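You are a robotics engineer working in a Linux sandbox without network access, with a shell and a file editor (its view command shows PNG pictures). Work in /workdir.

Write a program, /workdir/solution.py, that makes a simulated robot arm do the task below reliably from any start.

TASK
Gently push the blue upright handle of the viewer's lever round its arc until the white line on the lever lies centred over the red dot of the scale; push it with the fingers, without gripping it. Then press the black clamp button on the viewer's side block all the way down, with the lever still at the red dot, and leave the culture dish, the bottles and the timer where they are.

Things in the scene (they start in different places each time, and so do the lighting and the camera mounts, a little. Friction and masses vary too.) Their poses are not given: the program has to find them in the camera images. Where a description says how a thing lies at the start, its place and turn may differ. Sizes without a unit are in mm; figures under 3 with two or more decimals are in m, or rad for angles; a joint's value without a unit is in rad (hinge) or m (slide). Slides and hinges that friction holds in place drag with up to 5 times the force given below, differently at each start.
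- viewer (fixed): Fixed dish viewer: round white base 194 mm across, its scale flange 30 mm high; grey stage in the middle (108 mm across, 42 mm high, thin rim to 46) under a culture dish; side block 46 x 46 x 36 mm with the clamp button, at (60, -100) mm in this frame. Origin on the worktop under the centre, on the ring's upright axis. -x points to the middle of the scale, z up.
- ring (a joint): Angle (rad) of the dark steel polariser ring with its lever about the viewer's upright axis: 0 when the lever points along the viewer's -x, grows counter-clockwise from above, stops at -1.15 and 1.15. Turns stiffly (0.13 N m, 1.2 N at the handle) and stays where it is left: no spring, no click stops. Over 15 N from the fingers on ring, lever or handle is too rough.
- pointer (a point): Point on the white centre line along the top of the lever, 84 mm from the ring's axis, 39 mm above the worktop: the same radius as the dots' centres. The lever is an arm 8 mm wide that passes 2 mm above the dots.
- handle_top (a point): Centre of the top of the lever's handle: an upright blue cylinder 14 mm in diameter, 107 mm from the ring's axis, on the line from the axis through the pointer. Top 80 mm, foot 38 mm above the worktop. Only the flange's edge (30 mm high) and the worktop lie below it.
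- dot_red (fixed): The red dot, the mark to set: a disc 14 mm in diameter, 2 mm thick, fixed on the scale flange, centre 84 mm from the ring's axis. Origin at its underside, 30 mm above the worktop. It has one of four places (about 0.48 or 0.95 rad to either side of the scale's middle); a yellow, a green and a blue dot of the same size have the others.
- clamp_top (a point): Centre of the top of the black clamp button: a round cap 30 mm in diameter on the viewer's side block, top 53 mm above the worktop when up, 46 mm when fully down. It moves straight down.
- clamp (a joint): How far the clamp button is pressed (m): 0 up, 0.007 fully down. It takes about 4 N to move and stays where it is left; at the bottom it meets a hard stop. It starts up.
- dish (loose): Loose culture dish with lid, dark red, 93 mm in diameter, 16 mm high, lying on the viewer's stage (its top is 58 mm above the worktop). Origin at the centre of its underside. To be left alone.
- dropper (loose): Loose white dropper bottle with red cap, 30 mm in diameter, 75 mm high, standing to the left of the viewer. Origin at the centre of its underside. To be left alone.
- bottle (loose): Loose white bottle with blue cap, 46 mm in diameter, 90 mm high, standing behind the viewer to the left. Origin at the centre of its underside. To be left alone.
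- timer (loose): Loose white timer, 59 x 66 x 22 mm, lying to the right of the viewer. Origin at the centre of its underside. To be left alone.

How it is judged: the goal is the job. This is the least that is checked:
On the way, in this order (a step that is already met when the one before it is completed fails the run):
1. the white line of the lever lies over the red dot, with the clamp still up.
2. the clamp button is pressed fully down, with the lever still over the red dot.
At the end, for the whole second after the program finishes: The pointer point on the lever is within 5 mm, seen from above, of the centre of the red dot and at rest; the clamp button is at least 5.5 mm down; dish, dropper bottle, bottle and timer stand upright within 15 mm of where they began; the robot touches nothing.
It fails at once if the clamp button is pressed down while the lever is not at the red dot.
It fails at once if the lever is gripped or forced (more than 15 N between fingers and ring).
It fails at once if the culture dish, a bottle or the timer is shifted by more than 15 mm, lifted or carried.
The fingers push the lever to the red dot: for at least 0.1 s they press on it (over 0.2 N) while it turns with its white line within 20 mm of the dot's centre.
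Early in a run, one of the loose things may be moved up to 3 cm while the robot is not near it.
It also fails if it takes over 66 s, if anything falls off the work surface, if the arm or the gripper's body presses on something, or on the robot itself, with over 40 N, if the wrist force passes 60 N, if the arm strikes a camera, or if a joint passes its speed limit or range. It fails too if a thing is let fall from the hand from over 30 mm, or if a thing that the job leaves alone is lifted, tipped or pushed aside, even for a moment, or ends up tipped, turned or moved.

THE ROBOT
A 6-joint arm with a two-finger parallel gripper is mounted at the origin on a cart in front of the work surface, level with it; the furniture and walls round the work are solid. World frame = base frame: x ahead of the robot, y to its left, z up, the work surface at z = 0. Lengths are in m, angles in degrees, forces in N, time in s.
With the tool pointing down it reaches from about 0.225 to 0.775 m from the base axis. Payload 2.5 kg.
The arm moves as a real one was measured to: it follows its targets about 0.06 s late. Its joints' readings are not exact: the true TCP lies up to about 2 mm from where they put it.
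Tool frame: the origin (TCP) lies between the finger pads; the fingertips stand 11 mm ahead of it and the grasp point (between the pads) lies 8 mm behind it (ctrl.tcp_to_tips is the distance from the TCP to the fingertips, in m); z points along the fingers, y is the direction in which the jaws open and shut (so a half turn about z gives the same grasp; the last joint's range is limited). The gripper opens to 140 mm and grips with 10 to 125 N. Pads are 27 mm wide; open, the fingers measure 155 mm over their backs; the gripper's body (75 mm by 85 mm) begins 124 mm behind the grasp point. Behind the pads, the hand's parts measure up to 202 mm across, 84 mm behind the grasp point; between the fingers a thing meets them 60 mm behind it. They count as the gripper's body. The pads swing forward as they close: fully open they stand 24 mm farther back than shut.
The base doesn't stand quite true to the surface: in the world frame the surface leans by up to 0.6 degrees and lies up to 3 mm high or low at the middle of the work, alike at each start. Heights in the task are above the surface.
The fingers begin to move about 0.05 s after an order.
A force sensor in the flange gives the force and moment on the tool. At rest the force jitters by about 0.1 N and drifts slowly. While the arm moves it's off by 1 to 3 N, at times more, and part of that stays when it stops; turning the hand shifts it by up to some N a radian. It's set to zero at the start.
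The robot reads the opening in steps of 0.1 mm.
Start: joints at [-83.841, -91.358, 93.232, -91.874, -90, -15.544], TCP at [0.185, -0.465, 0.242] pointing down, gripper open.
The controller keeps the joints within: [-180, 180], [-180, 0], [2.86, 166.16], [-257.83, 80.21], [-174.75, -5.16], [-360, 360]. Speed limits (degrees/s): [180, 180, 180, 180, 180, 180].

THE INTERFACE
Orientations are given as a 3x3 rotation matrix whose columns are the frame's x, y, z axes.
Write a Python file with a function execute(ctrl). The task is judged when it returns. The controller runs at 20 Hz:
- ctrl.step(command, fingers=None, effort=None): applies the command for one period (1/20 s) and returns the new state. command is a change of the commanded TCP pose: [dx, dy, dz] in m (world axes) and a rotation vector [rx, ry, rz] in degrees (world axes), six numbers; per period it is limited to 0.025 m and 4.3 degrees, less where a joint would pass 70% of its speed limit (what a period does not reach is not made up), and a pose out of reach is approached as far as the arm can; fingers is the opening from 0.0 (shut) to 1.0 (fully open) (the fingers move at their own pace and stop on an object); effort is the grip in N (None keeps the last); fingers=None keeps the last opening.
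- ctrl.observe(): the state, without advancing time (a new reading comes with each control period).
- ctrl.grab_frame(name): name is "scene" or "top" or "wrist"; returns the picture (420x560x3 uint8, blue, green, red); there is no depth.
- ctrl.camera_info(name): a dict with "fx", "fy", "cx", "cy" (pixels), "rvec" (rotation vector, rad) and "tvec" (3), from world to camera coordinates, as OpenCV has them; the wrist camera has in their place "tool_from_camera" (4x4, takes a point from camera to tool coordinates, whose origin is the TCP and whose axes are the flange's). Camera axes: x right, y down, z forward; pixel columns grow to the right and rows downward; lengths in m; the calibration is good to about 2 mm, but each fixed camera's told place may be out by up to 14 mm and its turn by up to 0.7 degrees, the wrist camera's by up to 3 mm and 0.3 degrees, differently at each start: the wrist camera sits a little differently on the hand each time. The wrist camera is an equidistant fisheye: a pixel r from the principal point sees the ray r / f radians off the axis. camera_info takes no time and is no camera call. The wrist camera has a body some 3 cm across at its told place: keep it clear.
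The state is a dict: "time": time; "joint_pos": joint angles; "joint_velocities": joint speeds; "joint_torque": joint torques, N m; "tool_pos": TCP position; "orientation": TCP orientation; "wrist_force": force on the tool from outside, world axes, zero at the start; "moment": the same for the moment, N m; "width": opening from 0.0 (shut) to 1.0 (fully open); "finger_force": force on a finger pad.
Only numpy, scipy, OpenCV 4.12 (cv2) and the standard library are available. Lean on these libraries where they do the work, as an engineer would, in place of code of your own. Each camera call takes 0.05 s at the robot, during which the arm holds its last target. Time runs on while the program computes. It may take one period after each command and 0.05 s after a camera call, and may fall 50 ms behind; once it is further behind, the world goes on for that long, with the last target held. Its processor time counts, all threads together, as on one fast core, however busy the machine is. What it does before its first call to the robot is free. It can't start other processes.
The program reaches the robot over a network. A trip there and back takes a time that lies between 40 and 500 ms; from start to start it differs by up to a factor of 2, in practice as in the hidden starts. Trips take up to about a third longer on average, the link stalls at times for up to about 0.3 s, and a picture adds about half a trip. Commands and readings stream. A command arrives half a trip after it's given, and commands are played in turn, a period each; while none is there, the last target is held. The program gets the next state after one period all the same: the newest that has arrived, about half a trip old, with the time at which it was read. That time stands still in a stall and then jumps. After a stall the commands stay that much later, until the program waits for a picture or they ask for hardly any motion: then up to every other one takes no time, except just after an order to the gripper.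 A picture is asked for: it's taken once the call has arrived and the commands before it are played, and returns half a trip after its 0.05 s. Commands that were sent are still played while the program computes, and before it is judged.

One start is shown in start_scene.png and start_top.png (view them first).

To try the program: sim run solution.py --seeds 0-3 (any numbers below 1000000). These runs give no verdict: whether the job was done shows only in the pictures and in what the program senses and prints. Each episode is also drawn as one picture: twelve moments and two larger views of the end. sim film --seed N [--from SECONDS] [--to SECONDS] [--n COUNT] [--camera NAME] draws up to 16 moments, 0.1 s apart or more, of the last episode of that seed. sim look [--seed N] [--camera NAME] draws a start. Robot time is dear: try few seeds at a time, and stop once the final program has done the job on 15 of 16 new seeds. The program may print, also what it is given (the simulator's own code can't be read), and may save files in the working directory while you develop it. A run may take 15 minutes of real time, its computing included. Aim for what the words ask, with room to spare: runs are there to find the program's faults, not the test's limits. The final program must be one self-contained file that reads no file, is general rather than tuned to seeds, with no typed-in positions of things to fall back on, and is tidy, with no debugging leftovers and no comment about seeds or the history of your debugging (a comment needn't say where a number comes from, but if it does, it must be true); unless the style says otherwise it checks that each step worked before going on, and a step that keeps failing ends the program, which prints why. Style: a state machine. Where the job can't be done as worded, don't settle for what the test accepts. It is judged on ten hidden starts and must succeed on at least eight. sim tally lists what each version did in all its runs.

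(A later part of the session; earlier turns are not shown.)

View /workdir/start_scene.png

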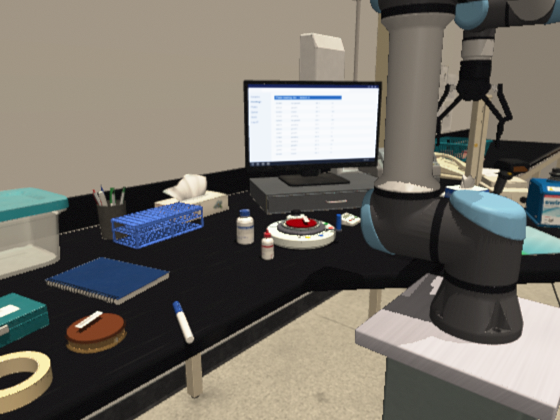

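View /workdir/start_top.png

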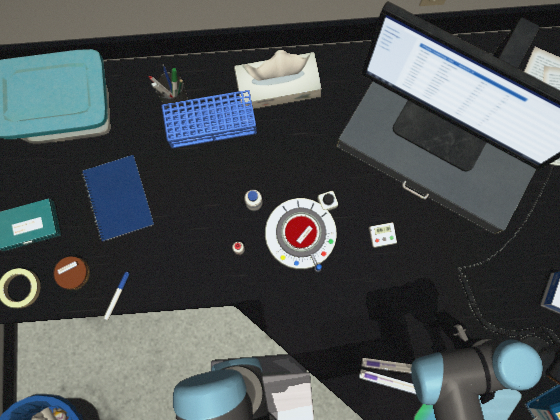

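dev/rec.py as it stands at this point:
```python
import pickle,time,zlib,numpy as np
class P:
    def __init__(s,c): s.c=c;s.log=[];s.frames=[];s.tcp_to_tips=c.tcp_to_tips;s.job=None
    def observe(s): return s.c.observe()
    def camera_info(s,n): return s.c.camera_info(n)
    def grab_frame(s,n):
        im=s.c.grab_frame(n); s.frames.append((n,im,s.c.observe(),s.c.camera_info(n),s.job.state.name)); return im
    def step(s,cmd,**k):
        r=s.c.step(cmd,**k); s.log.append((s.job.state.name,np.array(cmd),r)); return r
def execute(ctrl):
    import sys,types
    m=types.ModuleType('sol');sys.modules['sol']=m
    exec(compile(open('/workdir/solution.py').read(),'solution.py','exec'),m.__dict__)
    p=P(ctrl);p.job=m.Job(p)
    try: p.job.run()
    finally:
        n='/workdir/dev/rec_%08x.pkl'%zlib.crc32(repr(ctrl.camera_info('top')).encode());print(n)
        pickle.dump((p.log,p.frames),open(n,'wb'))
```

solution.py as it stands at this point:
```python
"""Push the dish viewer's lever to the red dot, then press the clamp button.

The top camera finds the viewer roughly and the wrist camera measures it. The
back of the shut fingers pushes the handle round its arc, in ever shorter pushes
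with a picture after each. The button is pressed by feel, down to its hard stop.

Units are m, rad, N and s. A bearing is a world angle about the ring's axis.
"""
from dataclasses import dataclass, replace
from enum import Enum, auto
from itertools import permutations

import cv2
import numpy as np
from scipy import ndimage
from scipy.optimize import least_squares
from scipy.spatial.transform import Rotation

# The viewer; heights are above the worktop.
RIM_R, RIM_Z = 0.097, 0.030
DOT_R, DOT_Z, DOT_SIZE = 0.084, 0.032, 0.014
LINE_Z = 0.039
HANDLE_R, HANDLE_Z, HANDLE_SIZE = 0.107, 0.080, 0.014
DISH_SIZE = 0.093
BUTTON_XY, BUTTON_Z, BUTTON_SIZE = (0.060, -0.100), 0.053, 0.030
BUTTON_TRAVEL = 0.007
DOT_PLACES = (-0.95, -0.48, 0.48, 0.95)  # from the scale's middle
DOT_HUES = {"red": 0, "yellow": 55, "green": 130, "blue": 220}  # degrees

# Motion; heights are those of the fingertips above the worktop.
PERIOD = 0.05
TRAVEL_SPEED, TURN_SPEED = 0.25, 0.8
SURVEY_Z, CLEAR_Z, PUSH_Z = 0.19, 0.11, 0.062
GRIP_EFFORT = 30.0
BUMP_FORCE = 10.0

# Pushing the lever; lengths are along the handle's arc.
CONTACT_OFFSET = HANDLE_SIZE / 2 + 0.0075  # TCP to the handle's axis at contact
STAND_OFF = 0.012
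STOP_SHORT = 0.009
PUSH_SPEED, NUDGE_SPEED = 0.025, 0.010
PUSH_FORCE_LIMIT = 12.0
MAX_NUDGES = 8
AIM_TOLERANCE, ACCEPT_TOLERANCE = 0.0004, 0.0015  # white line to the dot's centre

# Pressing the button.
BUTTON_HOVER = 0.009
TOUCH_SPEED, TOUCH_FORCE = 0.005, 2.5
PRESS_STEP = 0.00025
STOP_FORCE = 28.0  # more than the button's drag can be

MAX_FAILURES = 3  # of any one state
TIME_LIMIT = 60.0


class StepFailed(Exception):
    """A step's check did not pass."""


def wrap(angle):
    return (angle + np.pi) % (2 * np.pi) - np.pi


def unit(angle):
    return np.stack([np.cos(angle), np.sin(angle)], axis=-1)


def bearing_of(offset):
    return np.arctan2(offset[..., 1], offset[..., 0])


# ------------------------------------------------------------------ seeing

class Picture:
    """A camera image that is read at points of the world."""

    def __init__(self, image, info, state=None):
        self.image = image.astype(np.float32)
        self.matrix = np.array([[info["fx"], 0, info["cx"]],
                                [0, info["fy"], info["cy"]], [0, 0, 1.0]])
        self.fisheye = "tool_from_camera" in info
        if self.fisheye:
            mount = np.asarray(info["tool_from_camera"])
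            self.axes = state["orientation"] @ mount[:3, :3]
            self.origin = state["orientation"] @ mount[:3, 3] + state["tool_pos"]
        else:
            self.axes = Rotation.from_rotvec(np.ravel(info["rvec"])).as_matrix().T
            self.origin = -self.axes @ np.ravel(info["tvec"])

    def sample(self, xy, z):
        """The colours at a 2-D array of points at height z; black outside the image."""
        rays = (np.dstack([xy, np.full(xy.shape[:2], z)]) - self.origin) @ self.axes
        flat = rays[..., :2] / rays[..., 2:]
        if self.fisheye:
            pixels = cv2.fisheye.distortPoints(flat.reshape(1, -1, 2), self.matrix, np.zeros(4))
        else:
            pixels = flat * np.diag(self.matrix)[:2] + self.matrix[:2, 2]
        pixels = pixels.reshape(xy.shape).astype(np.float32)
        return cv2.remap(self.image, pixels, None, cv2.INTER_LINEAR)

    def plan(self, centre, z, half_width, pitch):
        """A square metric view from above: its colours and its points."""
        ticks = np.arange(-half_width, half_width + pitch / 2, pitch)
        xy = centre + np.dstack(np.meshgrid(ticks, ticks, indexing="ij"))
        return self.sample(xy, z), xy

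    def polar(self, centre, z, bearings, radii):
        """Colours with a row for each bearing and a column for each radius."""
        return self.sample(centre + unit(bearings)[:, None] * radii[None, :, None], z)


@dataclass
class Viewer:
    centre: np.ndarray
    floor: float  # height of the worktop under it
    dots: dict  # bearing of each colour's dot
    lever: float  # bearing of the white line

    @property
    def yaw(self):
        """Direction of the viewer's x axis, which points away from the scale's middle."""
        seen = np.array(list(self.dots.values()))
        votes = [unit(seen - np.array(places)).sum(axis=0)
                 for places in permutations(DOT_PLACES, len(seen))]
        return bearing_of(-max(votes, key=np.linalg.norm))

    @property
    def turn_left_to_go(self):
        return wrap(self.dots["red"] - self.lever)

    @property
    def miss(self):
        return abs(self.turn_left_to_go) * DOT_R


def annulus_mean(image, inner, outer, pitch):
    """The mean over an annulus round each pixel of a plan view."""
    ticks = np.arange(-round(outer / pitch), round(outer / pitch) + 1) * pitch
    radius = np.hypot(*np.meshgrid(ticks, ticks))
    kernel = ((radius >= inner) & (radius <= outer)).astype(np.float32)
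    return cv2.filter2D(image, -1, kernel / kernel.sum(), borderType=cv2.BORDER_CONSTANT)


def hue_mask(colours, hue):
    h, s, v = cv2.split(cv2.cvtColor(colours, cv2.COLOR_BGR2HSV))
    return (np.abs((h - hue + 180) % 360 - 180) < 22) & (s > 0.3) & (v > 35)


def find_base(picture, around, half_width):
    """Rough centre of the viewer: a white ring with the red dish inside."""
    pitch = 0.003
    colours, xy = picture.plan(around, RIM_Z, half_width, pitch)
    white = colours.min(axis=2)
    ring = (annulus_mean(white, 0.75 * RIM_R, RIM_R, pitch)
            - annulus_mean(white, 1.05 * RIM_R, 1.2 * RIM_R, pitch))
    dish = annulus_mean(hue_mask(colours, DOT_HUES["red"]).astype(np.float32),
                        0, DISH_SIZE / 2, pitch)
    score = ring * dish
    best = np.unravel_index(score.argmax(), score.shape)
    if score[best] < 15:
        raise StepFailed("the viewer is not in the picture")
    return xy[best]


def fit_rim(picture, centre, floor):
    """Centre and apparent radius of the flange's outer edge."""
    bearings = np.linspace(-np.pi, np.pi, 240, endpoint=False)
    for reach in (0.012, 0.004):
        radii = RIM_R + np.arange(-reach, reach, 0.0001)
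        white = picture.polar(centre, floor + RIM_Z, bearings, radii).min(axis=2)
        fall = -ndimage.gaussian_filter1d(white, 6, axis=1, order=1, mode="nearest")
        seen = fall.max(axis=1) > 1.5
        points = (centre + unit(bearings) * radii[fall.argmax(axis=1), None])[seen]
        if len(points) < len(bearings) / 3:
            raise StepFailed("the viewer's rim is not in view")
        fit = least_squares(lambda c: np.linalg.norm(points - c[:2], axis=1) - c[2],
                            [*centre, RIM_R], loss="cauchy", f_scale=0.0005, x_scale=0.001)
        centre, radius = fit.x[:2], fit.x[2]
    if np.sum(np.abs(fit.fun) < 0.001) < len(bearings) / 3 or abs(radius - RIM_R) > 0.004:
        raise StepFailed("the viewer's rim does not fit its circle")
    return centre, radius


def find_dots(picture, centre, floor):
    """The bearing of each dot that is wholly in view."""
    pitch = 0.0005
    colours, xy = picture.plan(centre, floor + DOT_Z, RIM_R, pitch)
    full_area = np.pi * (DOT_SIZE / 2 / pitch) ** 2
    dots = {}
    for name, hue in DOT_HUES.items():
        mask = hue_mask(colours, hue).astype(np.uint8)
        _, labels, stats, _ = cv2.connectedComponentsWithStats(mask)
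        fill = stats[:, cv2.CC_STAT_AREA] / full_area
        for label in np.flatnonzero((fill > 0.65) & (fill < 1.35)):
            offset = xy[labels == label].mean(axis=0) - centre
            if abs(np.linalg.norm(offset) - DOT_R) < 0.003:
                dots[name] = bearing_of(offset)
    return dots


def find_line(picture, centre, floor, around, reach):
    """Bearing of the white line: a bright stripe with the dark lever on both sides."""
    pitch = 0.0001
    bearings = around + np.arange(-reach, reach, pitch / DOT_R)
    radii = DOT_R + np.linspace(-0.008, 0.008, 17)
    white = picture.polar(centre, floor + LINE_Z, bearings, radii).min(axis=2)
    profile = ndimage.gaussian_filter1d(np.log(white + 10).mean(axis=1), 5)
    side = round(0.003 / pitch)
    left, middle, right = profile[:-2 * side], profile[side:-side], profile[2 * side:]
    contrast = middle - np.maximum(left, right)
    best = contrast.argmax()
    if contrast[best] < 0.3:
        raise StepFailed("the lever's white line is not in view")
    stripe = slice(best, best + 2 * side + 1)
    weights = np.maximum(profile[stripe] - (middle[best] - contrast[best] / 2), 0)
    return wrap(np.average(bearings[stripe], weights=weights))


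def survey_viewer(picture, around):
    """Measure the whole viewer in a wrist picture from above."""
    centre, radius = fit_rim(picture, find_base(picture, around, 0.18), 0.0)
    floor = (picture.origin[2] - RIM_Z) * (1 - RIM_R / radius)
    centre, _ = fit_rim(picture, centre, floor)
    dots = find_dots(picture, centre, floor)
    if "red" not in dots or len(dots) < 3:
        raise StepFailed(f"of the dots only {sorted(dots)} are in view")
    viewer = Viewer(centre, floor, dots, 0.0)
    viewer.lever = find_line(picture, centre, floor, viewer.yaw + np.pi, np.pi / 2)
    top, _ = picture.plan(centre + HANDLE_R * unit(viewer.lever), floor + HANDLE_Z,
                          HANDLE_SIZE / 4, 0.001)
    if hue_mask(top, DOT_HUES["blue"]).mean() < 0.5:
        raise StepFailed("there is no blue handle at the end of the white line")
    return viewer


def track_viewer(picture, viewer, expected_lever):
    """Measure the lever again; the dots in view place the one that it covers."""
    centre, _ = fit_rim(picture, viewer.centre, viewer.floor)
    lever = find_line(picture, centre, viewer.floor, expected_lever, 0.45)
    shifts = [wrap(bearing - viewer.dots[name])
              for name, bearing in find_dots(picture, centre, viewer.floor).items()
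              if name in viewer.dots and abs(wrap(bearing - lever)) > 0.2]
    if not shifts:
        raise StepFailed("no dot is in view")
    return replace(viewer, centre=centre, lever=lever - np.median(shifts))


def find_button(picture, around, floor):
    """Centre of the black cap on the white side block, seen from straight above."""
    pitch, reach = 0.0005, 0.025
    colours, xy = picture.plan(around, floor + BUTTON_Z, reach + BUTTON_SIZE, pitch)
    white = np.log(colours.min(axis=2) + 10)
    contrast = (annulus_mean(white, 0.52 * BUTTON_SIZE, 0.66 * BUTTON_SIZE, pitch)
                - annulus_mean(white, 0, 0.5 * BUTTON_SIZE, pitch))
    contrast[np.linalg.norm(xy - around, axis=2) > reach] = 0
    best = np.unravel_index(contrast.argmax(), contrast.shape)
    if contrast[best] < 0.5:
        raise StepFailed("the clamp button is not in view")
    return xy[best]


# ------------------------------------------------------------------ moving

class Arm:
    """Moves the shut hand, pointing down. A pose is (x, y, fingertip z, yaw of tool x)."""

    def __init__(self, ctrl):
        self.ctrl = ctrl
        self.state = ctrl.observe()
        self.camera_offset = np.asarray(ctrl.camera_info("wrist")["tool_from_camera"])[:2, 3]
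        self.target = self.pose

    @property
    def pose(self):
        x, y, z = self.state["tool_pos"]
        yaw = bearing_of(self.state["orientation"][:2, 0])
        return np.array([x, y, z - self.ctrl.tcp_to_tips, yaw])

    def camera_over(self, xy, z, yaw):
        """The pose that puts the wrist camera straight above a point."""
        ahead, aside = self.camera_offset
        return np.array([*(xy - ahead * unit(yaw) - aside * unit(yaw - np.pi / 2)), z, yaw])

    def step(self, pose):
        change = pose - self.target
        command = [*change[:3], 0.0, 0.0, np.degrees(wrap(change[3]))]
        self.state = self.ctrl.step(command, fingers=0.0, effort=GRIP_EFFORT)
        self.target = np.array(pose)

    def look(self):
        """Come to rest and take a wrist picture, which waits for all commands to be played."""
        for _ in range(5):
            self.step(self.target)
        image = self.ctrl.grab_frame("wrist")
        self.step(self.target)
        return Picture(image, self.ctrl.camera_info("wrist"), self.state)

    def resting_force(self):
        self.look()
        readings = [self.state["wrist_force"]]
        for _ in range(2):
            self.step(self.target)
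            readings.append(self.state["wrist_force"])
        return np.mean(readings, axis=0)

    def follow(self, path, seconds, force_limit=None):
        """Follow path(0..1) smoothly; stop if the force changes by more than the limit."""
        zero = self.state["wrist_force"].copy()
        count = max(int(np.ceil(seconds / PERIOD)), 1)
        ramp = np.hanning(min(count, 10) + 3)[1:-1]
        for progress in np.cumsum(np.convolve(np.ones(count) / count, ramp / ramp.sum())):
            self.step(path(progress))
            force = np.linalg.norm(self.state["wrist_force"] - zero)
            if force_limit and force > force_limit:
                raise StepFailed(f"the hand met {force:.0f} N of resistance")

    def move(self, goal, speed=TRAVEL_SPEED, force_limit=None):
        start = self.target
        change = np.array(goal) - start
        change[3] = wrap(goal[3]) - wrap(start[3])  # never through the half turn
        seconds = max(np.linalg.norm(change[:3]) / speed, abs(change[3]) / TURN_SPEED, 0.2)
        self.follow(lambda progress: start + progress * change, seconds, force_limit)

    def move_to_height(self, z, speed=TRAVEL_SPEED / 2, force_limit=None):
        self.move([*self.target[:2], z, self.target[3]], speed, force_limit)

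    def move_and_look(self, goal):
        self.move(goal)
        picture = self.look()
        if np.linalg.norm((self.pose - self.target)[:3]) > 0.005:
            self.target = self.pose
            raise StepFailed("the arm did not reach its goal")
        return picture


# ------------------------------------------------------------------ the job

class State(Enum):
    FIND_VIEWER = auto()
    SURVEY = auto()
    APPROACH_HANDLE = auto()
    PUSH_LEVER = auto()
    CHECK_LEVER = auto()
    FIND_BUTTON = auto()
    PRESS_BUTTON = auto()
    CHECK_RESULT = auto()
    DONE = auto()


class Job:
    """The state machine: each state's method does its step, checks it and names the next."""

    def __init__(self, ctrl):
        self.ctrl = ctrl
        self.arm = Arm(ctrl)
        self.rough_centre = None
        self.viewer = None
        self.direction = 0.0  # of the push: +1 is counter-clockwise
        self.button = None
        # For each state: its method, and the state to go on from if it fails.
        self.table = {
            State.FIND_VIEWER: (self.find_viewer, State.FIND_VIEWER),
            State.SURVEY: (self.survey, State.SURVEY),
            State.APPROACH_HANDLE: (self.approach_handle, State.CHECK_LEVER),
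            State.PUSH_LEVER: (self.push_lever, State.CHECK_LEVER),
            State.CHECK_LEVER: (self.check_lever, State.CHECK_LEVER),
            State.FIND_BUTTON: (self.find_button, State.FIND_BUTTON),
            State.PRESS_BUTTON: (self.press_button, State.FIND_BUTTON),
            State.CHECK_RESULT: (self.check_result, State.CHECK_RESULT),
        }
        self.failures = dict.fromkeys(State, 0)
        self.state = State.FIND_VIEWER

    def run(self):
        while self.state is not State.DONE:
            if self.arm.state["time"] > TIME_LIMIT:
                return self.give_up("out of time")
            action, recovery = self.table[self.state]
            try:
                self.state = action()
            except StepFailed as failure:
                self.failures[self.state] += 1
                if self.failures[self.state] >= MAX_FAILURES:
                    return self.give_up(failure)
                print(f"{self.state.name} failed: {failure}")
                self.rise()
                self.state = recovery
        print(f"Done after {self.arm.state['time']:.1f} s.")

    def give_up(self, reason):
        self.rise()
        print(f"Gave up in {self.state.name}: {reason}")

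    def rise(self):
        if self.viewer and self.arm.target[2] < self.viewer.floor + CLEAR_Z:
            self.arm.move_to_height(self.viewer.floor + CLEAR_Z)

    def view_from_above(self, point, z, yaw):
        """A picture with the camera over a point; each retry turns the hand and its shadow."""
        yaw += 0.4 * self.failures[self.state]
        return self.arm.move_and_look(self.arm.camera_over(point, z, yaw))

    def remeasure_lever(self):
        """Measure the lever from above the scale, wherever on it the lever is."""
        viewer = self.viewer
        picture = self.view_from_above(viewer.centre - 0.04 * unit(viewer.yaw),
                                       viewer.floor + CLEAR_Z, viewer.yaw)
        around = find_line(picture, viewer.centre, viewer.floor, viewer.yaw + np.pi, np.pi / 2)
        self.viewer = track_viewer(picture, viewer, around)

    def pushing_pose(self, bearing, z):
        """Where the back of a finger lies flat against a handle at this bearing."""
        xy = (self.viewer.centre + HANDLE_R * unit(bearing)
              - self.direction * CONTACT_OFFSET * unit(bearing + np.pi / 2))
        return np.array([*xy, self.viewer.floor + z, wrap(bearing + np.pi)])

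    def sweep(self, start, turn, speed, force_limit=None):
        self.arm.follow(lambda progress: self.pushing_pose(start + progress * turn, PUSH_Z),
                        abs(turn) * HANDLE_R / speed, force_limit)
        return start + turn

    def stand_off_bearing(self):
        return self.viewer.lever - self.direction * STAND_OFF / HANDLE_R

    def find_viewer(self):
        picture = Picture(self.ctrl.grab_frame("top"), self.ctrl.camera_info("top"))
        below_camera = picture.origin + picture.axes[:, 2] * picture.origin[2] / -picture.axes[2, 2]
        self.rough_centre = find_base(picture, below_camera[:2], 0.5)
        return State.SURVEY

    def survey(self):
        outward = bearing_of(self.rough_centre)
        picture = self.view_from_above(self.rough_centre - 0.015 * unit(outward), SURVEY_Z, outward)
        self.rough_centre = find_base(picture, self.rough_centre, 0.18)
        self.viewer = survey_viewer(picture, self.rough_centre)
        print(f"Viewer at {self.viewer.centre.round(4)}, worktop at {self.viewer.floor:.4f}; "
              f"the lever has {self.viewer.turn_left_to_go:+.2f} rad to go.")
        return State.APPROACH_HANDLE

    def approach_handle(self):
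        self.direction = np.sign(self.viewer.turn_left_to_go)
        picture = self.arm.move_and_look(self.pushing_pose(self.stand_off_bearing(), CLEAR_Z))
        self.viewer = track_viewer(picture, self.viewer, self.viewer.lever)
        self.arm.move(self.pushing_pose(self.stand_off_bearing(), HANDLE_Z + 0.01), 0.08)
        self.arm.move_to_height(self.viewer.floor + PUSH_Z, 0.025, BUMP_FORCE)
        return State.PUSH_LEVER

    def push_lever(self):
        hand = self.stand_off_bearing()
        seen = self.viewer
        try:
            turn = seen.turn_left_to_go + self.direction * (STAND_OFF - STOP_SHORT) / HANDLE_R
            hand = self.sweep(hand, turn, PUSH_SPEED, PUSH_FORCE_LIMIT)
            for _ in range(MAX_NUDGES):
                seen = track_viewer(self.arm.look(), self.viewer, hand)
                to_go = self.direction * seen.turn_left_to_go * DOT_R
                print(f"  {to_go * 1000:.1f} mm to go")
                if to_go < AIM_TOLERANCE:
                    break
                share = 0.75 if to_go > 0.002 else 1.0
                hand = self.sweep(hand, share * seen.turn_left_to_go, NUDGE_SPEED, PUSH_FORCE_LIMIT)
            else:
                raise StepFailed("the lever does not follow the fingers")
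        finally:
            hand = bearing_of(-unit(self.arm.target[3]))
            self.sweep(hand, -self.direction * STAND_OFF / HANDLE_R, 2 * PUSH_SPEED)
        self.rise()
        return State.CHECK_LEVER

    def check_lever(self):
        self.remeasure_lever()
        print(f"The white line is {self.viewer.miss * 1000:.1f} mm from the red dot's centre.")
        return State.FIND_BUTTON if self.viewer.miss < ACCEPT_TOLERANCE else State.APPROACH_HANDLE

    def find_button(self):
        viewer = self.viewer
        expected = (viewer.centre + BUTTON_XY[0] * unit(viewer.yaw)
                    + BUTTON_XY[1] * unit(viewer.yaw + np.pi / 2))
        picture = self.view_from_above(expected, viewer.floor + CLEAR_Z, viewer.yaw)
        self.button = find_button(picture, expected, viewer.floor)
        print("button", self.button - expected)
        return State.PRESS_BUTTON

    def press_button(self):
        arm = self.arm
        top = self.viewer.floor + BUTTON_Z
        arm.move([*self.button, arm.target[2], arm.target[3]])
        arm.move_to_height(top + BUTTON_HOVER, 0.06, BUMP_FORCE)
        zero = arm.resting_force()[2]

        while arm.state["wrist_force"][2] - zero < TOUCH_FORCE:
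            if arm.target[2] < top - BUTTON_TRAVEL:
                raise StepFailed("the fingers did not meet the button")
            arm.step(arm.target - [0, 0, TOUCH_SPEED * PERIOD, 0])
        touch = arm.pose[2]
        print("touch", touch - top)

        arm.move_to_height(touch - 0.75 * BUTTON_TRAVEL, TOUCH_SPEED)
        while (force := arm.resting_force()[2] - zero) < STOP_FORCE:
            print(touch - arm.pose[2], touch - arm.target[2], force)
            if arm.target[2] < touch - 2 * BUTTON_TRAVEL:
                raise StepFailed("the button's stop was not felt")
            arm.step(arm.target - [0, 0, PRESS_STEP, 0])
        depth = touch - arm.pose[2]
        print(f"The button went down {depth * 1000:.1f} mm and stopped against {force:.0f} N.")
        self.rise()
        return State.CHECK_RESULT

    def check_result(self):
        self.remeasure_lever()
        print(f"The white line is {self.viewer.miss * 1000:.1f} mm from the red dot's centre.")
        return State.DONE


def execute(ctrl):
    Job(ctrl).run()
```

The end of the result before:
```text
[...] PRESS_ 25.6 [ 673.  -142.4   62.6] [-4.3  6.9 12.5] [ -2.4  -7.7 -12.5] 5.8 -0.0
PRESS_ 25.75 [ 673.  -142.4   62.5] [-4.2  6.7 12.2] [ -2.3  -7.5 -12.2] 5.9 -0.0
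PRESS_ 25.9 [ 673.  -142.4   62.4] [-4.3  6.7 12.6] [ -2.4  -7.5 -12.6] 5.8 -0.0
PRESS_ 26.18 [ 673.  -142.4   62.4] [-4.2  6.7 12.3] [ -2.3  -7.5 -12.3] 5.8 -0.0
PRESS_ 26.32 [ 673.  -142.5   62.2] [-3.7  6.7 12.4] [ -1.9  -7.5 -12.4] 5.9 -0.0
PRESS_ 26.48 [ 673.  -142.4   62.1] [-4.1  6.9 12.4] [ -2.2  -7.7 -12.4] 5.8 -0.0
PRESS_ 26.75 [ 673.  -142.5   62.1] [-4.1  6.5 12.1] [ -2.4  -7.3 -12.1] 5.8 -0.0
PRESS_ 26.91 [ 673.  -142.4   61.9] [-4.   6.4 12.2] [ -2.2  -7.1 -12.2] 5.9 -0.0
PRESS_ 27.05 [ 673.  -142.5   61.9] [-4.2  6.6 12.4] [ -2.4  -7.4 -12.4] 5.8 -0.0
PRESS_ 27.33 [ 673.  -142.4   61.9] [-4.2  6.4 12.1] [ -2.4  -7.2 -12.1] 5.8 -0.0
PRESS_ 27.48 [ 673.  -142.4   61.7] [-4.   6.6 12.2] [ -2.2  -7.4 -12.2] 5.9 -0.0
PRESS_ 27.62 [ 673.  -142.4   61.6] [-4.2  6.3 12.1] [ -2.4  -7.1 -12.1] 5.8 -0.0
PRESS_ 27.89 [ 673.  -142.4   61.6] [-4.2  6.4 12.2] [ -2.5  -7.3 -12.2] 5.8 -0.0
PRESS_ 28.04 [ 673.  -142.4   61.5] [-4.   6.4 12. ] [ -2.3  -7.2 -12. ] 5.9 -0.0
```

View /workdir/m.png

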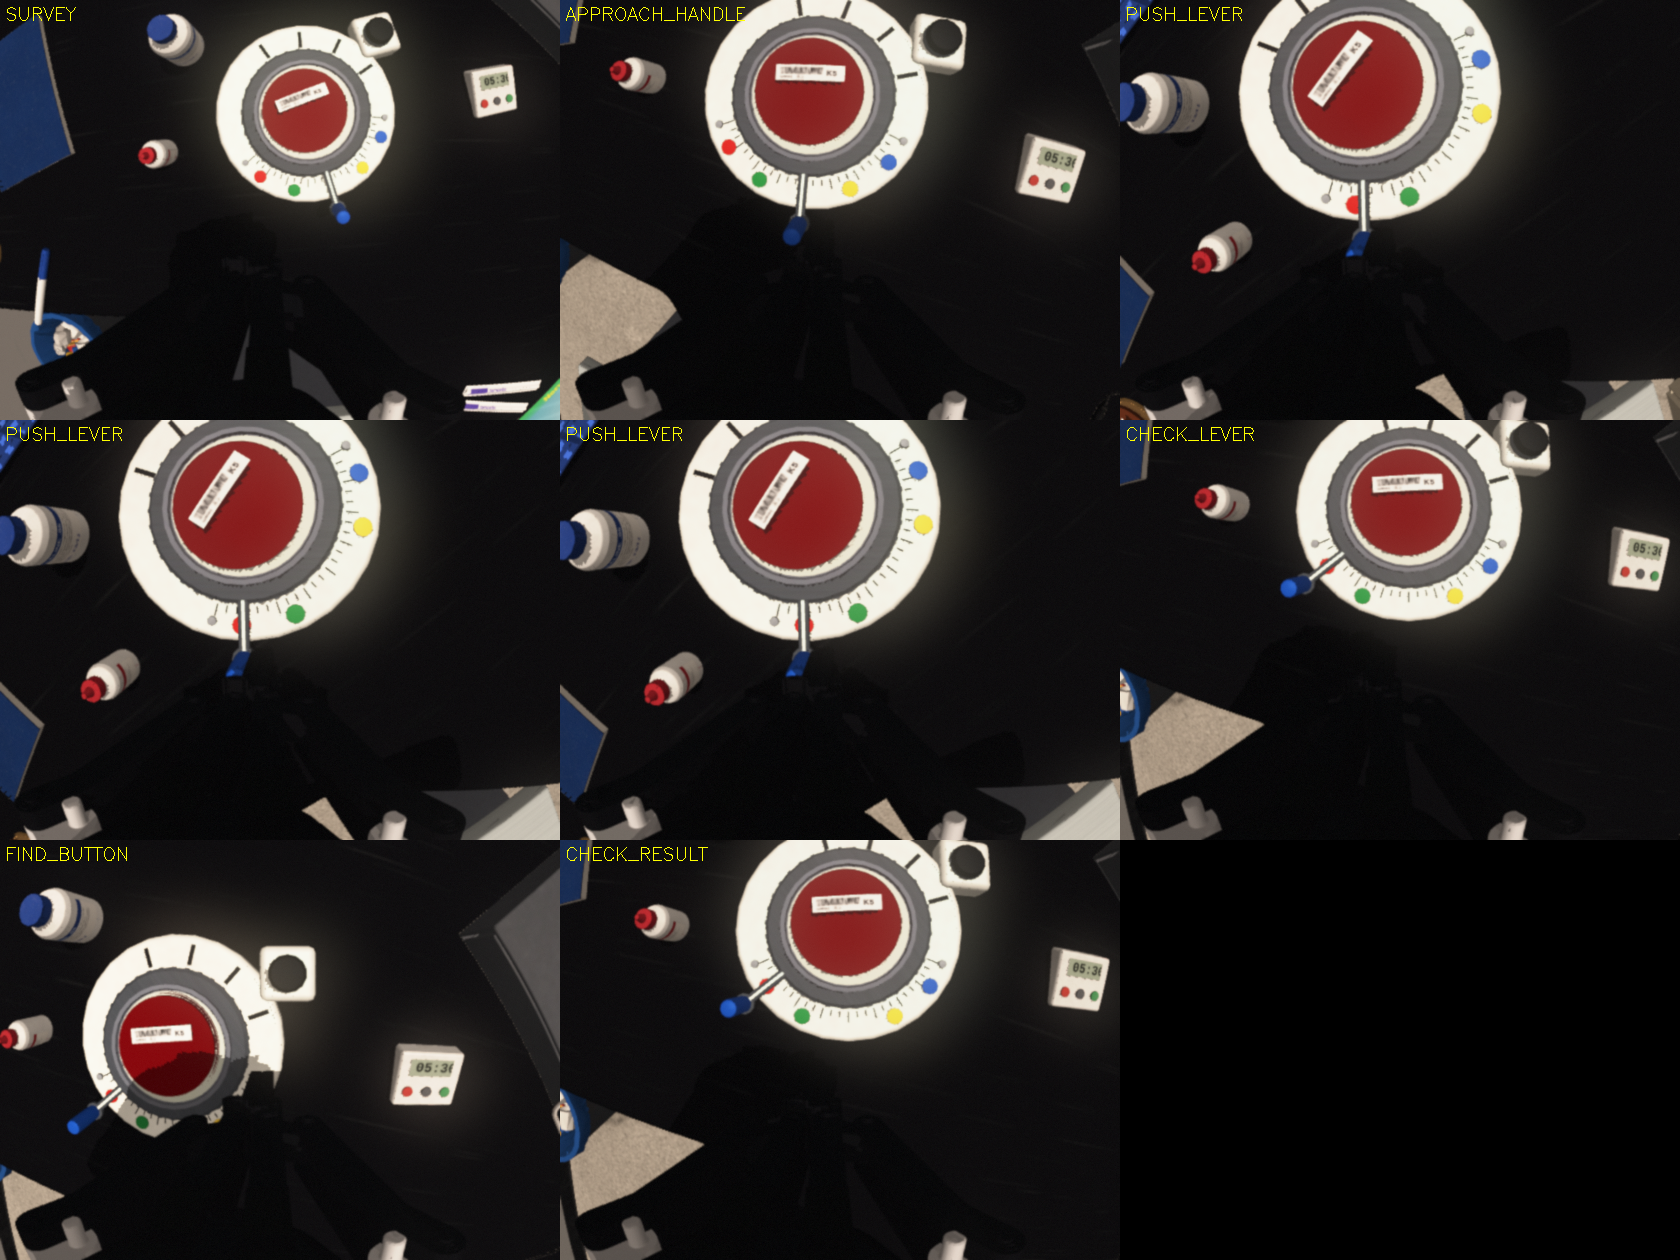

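```bash
cd /workdir; python3 - <<'E'
s=open('solution.py').read()
def rep(a,b):
    global s
    assert s.count(a)==1,a
    s=s.replace(a,b)
rep("SURVEY_Z, CLEAR_Z, PUSH_Z = 0.19, 0.11, 0.062","SURVEY_Z, CLEAR_Z, PUSH_Z = 0.21, 0.115, 0.062\nVIEW_SETBACK = 0.04  # camera short of the centre, so that the fingers do not hide the handle")
rep("MAX_NUDGES = 8\n","MAX_NUDGES, SEEK_NUDGE = 10, 0.002\n")
rep('''BUTTON_HOVER = 0.009
TOUCH_SPEED, TOUCH_FORCE = 0.005, 2.5
PRESS_STEP = 0.00025
STOP_FORCE = 28.0  # more than the button's drag can be
''','''BUTTON_HOVER, BUTTON_OVERREACH = 0.016, 0.012
TOUCH_SPEED, TOUCH_FORCE = 0.006, 2.5
PRESS_SPEED, STOP_FORCE = 0.0025, 26.0  # more force than the button's drag can be
MIN_TRAVEL = 0.006
''')
rep('''    """A step's check did not pass."""
''','''    """A step's check did not pass; resume overrides the usual state to go on from."""

    def __init__(self, reason, resume=None):
        super().__init__(reason)
        self.resume = resume
''')
rep("self.state = recovery","self.state = failure.resume or recovery")
rep("self.rough_centre - 0.015 * unit(outward), SURVEY_Z, outward)","self.rough_centre - VIEW_SETBACK * unit(outward),\n                                       SURVEY_Z, outward)")
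rep("viewer.centre - 0.04 * unit(viewer.yaw)","viewer.centre - VIEW_SETBACK * unit(viewer.yaw)")
rep('''def survey_viewer(picture, around):
    """Measure the whole viewer in a wrist picture from above."""
    centre, radius = fit_rim(picture, find_base(picture, around, 0.18), 0.0)''','''def survey_viewer(picture, rough_centre):
    """Measure the whole viewer in a wrist picture from above."""
    centre, radius = fit_rim(picture, rough_centre, 0.0)''')
s=s.replace("turn_left_to_go","turn_to_go")
a=s.index("    def resting_force");b=s.index("    def move_to_height")
s=s[:a]+'''    def tare(self):
        """Take the force at rest, with the hand free, as zero."""
        self.look()
        readings = []
        for _ in range(3):
            self.step(self.target)
            readings.append(self.state["wrist_force"])
        self.force_zero = np.mean(readings, axis=0)

    def follow(self, path, seconds, force_limit=None):
        """Follow path(0..1) smoothly; stop if the force passes the limit."""
        count = max(int(np.ceil(seconds / PERIOD)), 1)
        ramp = np.hanning(min(count, 10) + 3)[1:-1]
        for progress in np.cumsum(np.convolve(np.ones(count) / count, ramp / ramp.sum())):
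            self.step(path(progress))
            force = np.linalg.norm(self.force)
            if force_limit and force > force_limit:
                raise StepFailed(f"the hand met {force:.0f} N of resistance")

    def move(self, goal, speed=TRAVEL_SPEED, force_limit=None):
        start = self.target
        change = np.array(goal) - start
        change[3] = wrap(goal[3]) - wrap(start[3])  # never through the half turn
        seconds = max(np.linalg.norm(change[:3]) / speed, abs(change[3]) / TURN_SPEED, 0.2)
        self.follow(lambda progress: start + progress * change, seconds, force_limit)

    def lower_until(self, force, speed, lowest):
        """Creep down until the force is felt; returns the last height read before it."""
        height, time = self.pose[2], None
        while self.force[2] < force:
            if self.target[2] < lowest:
                raise StepFailed(f"the fingers went all the way down without feeling {force} N")
            stalled = self.state["time"] == time
            height, time = self.pose[2], self.state["time"]
            self.step(self.target - [0, 0, 0 if stalled else speed * PERIOD, 0])
        return height

'''+s[b:]
rep('''        self.target = self.pose

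    @property''','''        self.target = self.pose
        self.force_zero = np.zeros(3)

    @property
    def force(self):
        return self.state["wrist_force"] - self.force_zero

    @property''')
rep('''        self.arm.move_to_height(self.viewer.floor + PUSH_Z, 0.025, BUMP_FORCE)''','''        self.arm.tare()
        self.arm.move_to_height(self.viewer.floor + PUSH_Z, PUSH_SPEED, BUMP_FORCE)''')
rep("HANDLE_Z + 0.01), 0.08)","HANDLE_Z + 0.015), DESCENT_SPEED)")
rep("TRAVEL_SPEED, TURN_SPEED = 0.25, 0.8","TRAVEL_SPEED, DESCENT_SPEED, TURN_SPEED = 0.25, 0.06, 0.8")
a=s.index("    def push_lever");b=s.index("    def find_button(self)")
s=s[:a]+'''    def push_lever(self):
        try:
            self.nudge_onto_dot(self.sweep(
                self.stand_off_bearing(),
                self.viewer.turn_to_go + self.direction * (STAND_OFF - STOP_SHORT) / HANDLE_R,
                PUSH_SPEED, PUSH_FORCE_LIMIT))
        finally:
            hand = self.arm.target[3] + np.pi
            self.sweep(hand, -self.direction * STAND_OFF / HANDLE_R, 2 * PUSH_SPEED)
        self.rise()
        return State.CHECK_LEVER

    def nudge_onto_dot(self, hand):
        """Look and push in turn, from the hand's bearing, until the line is on the dot."""
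        for _ in range(MAX_NUDGES):
            seen = track_viewer(self.arm.look(), self.viewer, hand)
            to_go = self.direction * seen.turn_to_go
            if to_go * DOT_R < AIM_TOLERANCE:
                return
            if abs(wrap(seen.lever - self.viewer.lever)) * DOT_R < AIM_TOLERANCE:
                to_go = max(to_go, SEEK_NUDGE / HANDLE_R)  # the handle is not reached yet
            elif to_go * HANDLE_R > SEEK_NUDGE:
                to_go *= 0.8
            hand = self.sweep(hand, self.direction * to_go, NUDGE_SPEED, PUSH_FORCE_LIMIT)
        raise StepFailed("the lever does not follow the fingers")

    def check_lever(self):
        self.require_line_on_dot(ACCEPT_TOLERANCE, resume=State.APPROACH_HANDLE)
        return State.FIND_BUTTON

'''+s[b:]
rep('''        print("button", self.button - expected)\n''','')
a=s.index("    def press_button");b=s.index("def execute")
s=s[:a]+'''    def press_button(self):
        arm = self.arm
        top = self.viewer.floor + BUTTON_Z
        lowest = top - BUTTON_TRAVEL - BUTTON_OVERREACH
        arm.move([*self.button, *arm.target[2:]])
        arm.move_to_height(top + BUTTON_HOVER, DESCENT_SPEED)
        arm.tare()
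        # A repeated press counts its travel from the first touch: the button stays down.
        touch = arm.lower_until(TOUCH_FORCE, TOUCH_SPEED, lowest)
        self.button_top = max(self.button_top, touch)
        arm.lower_until(STOP_FORCE, PRESS_SPEED, lowest)
        travel = self.button_top - arm.pose[2]
        if travel < MIN_TRAVEL:
            raise StepFailed(f"the button stopped after only {travel * 1000:.1f} mm")
        print(f"The button went down {travel * 1000:.1f} mm to its stop.")
        self.rise()
        return State.CHECK_RESULT

    def check_result(self):
        self.require_line_on_dot(FINAL_TOLERANCE)
        return State.DONE


'''+s[b:]
rep('''    def remeasure_lever(self):
        """Measure the lever from above the scale, wherever on it the lever is."""''','''    def require_line_on_dot(self, tolerance, resume=None):
        """Measure the lever from above the scale, wherever on it the lever is."""''')
rep('''        self.viewer = track_viewer(picture, viewer, around)
''','''        self.viewer = track_viewer(picture, viewer, around)
        miss = abs(self.viewer.turn_to_go) * DOT_R
        report = f"the white line is {miss * 1000:.1f} mm from the red dot's centre"
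        if miss > tolerance:
            raise StepFailed(report, resume)
        print(f"{self.state.name}: {report}.")
''')
rep('''
    @property
    def miss(self):
        return abs(self.turn_to_go) * DOT_R
''','')
rep("        self.button = None\n","        self.button = None\n        self.button_top = -np.inf  # fingertip height at the first touch\n")
rep("AIM_TOLERANCE, ACCEPT_TOLERANCE = 0.0004, 0.0015  # white line to the dot's centre","\n# White line to the dot's centre: while pushing, before clamping and at the end.\nAIM_TOLERANCE, ACCEPT_TOLERANCE, FINAL_TOLERANCE = 0.0004, 0.0015, 0.002")
rep('''        below_camera = picture.origin + picture.axes[:, 2] * picture.origin[2] / -picture.axes[2, 2]
        self.rough_centre = find_base(picture, below_camera[:2], 0.5)''','''        sight = picture.axes[:, 2]
        view_middle = picture.origin - sight * picture.origin[2] / sight[2]
        self.rough_centre = find_base(picture, view_middle[:2], 0.5)''')
open('solution.py','w').write(s)
E
cat > dev/stat.py <<'E'
import sys,pickle,cv2,numpy as np
sys.path.insert(0,'/workdir')
from solution import *
np.set_printoptions(precision=1,suppress=True,linewidth=200)
tiles=[]
for f in sys.argv[1:]:
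    log,fr=pickle.load(open(f,'rb'))
    F=lambda n:np.array([s['wrist_force'] for m,c,s in log if m==n])
    pb=[s for m,c,s in log if m=='PRESS_BUTTON'];pl=F('PUSH_LEVER')
    P=lambda f:Picture(f[1],f[3],f[2]); c=find_base(Picture(fr[0][1],fr[0][3]),np.array([.55,-.05]),.5)
    sv=P([x for x in fr if x[4]=='SURVEY'][-1]);v=survey_viewer(sv,find_base(sv,c,.18))
    z=np.array([s['tool_pos'][2] for s in pb]);fz=F('PRESS_BUTTON')[:,2];fz-=fz[20]
    i=z.argmin();k=np.flatnonzero(z[:i]>z[i]+.0035)[-1]
    print(f[-12:],'yaw %.2f toperr'%v.yaw,(c-v.centre)*1e3,'lever0 %.2f'%wrap(v.lever-v.yaw-np.pi),'pushF %.1f'%np.linalg.norm(pl-pl[0],axis=1).max(),'looks',sum(x[4]=='PUSH_LEVER' for x in fr),'btn drag %.1f max %.1f bottom err %.1f'%(fz[k],fz.max(),(z[i]-.011-v.floor-.046)*1e3))
    last=[x for x in fr if x[4]=='PUSH_LEVER'][-1]; t=[]
    for x in (last,fr[-1]):
        p=P(x);cc,_=fit_rim(p,v.centre,v.floor)
        t.append(p.plan(cc+.084*unit(v.dots['red']),v.floor+.035,.02,.0002)[0][:200,:200].astype('u1'))
    tiles.append(np.vstack(t+[cv2.resize(fr[-1][1][:300,100:450],(200,170))]))
while len(tiles)%8 and len(tiles)>8: tiles.append(tiles[0]*0)
cv2.imwrite('m.png',np.vstack([np.hstack(tiles[i:i+8]) for i in range(0,len(tiles),8)]))
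E
mv dev/stat.py dev/summ.py
sim run dev/rec.py --seeds 2-5 | tee dev/out; python3 dev/summ.py $(grep -o '/workdir/dev/rec_.*pkl' dev/out)
```

View /workdir/m.png

```text
seed 2: ran (31.28 s, 1.35 s of it while the program computed)
  peaks (forces smoothed over 0.04 s; joint_speed as a share of its limit): {'wrist_N': 33.61, 'joint_speed': 0.24}
  printed:
    Viewer at [ 0.5002 -0.1547], worktop at -0.0037; the lever has -0.64 rad to go.
    CHECK_LEVER: the white line is 0.3 mm from the red dot's centre.
    The button went down 7.6 mm to its stop.
    CHECK_RESULT: the white line is 0.4 mm from the red dot's centre.
    Done after 29.9 s.
    /workdir/dev/rec_7fff61ca.pkl
seed 3: ran (34.12 s, 0.91 s of it while the program computed)
  peaks (forces smoothed over 0.04 s; joint_speed as a share of its limit): {'wrist_N': 32.3, 'joint_speed': 0.28}
  printed:
    Viewer at [ 0.6119 -0.0909], worktop at -0.0016; the lever has -1.09 rad to go.
    CHECK_LEVER: the white line is 0.2 mm from the red dot's centre.
    The button went down 7.7 mm to its stop.
    CHECK_RESULT: the white line is 0.2 mm from the red dot's centre.
    Done after 32.6 s.
    /workdir/dev/rec_7d44aa58.pkl
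seed 4: ran (30.04 s, 0.68 s of it while the program computed)
  peaks (forces smoothed over 0.04 s; joint_speed as a share of its limit): {'wrist_N': 33.27, 'joint_speed': 0.26}
  printed:
    Viewer at [ 0.5477 -0.02  ], worktop at -0.0061; the lever has -0.54 rad to go.
    CHECK_LEVER: the white line is 0.2 mm from the red dot's centre.
    The button went down 7.3 mm to its stop.
    CHECK_RESULT: the white line is 0.0 mm from the red dot's centre.
    Done after 28.6 s.
    /workdir/dev/rec_6bebdefe.pkl
seed 5: ran (36.35 s, 0.8 s of it while the program computed)
  peaks (forces smoothed over 0.04 s; joint_speed as a share of its limit): {'wrist_N': 31.28, 'joint_speed': 0.26}
  printed:
    Viewer at [ 0.5997 -0.0406], worktop at -0.0040; the lever has +0.80 rad to go.
    APPROACH_HANDLE failed: the lever's white line is not in view
    CHECK_LEVER failed: the white line is 67.2 mm from the red dot's centre
    APPROACH_HANDLE failed: the lever's white line is not in view
    CHECK_LEVER failed: the white line is 67.2 mm from the red dot's centre
    CHECK_LEVER: the white line is 0.4 mm from the red dot's centre.
    The button went down 7.6 mm to its stop.
    CHECK_RESULT: the white line is 0.4 mm from the red dot's centre.
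    Done after 34.9 s.
    /workdir/dev/rec_6e425eb3.pkl
seed 2 drawn, picture: /workdir/pics/film_7_2.png
seed 3 drawn, picture: /workdir/pics/film_7_3.png
seed 4 drawn, picture: /workdir/pics/film_7_4.png
seed 5 drawn, picture: /workdir/pics/film_7_5.png
4 run
7fff61ca.pkl yaw -0.86 toperr [17.8  3.7] lever0 0.16 pushF 4.3 looks 3 btn drag 6.0 max 30.8 bottom err 5.9
7d44aa58.pkl yaw -0.31 toperr [  2.1 -12.1] lever0 0.14 pushF 2.4 looks 3 btn drag 11.3 max 29.4 bottom err 4.4
6bebdefe.pkl yaw -0.65 toperr [-11.7   4. ] lever0 0.06 pushF 6.5 looks 3 btn drag 11.6 max 31.0 bottom err 8.2
6e425eb3.pkl yaw -0.07 toperr [-3.7  0.7] lever0 0.15 pushF 6.7 looks 3 btn drag 12.0 max 28.6 bottom err 6.7
```

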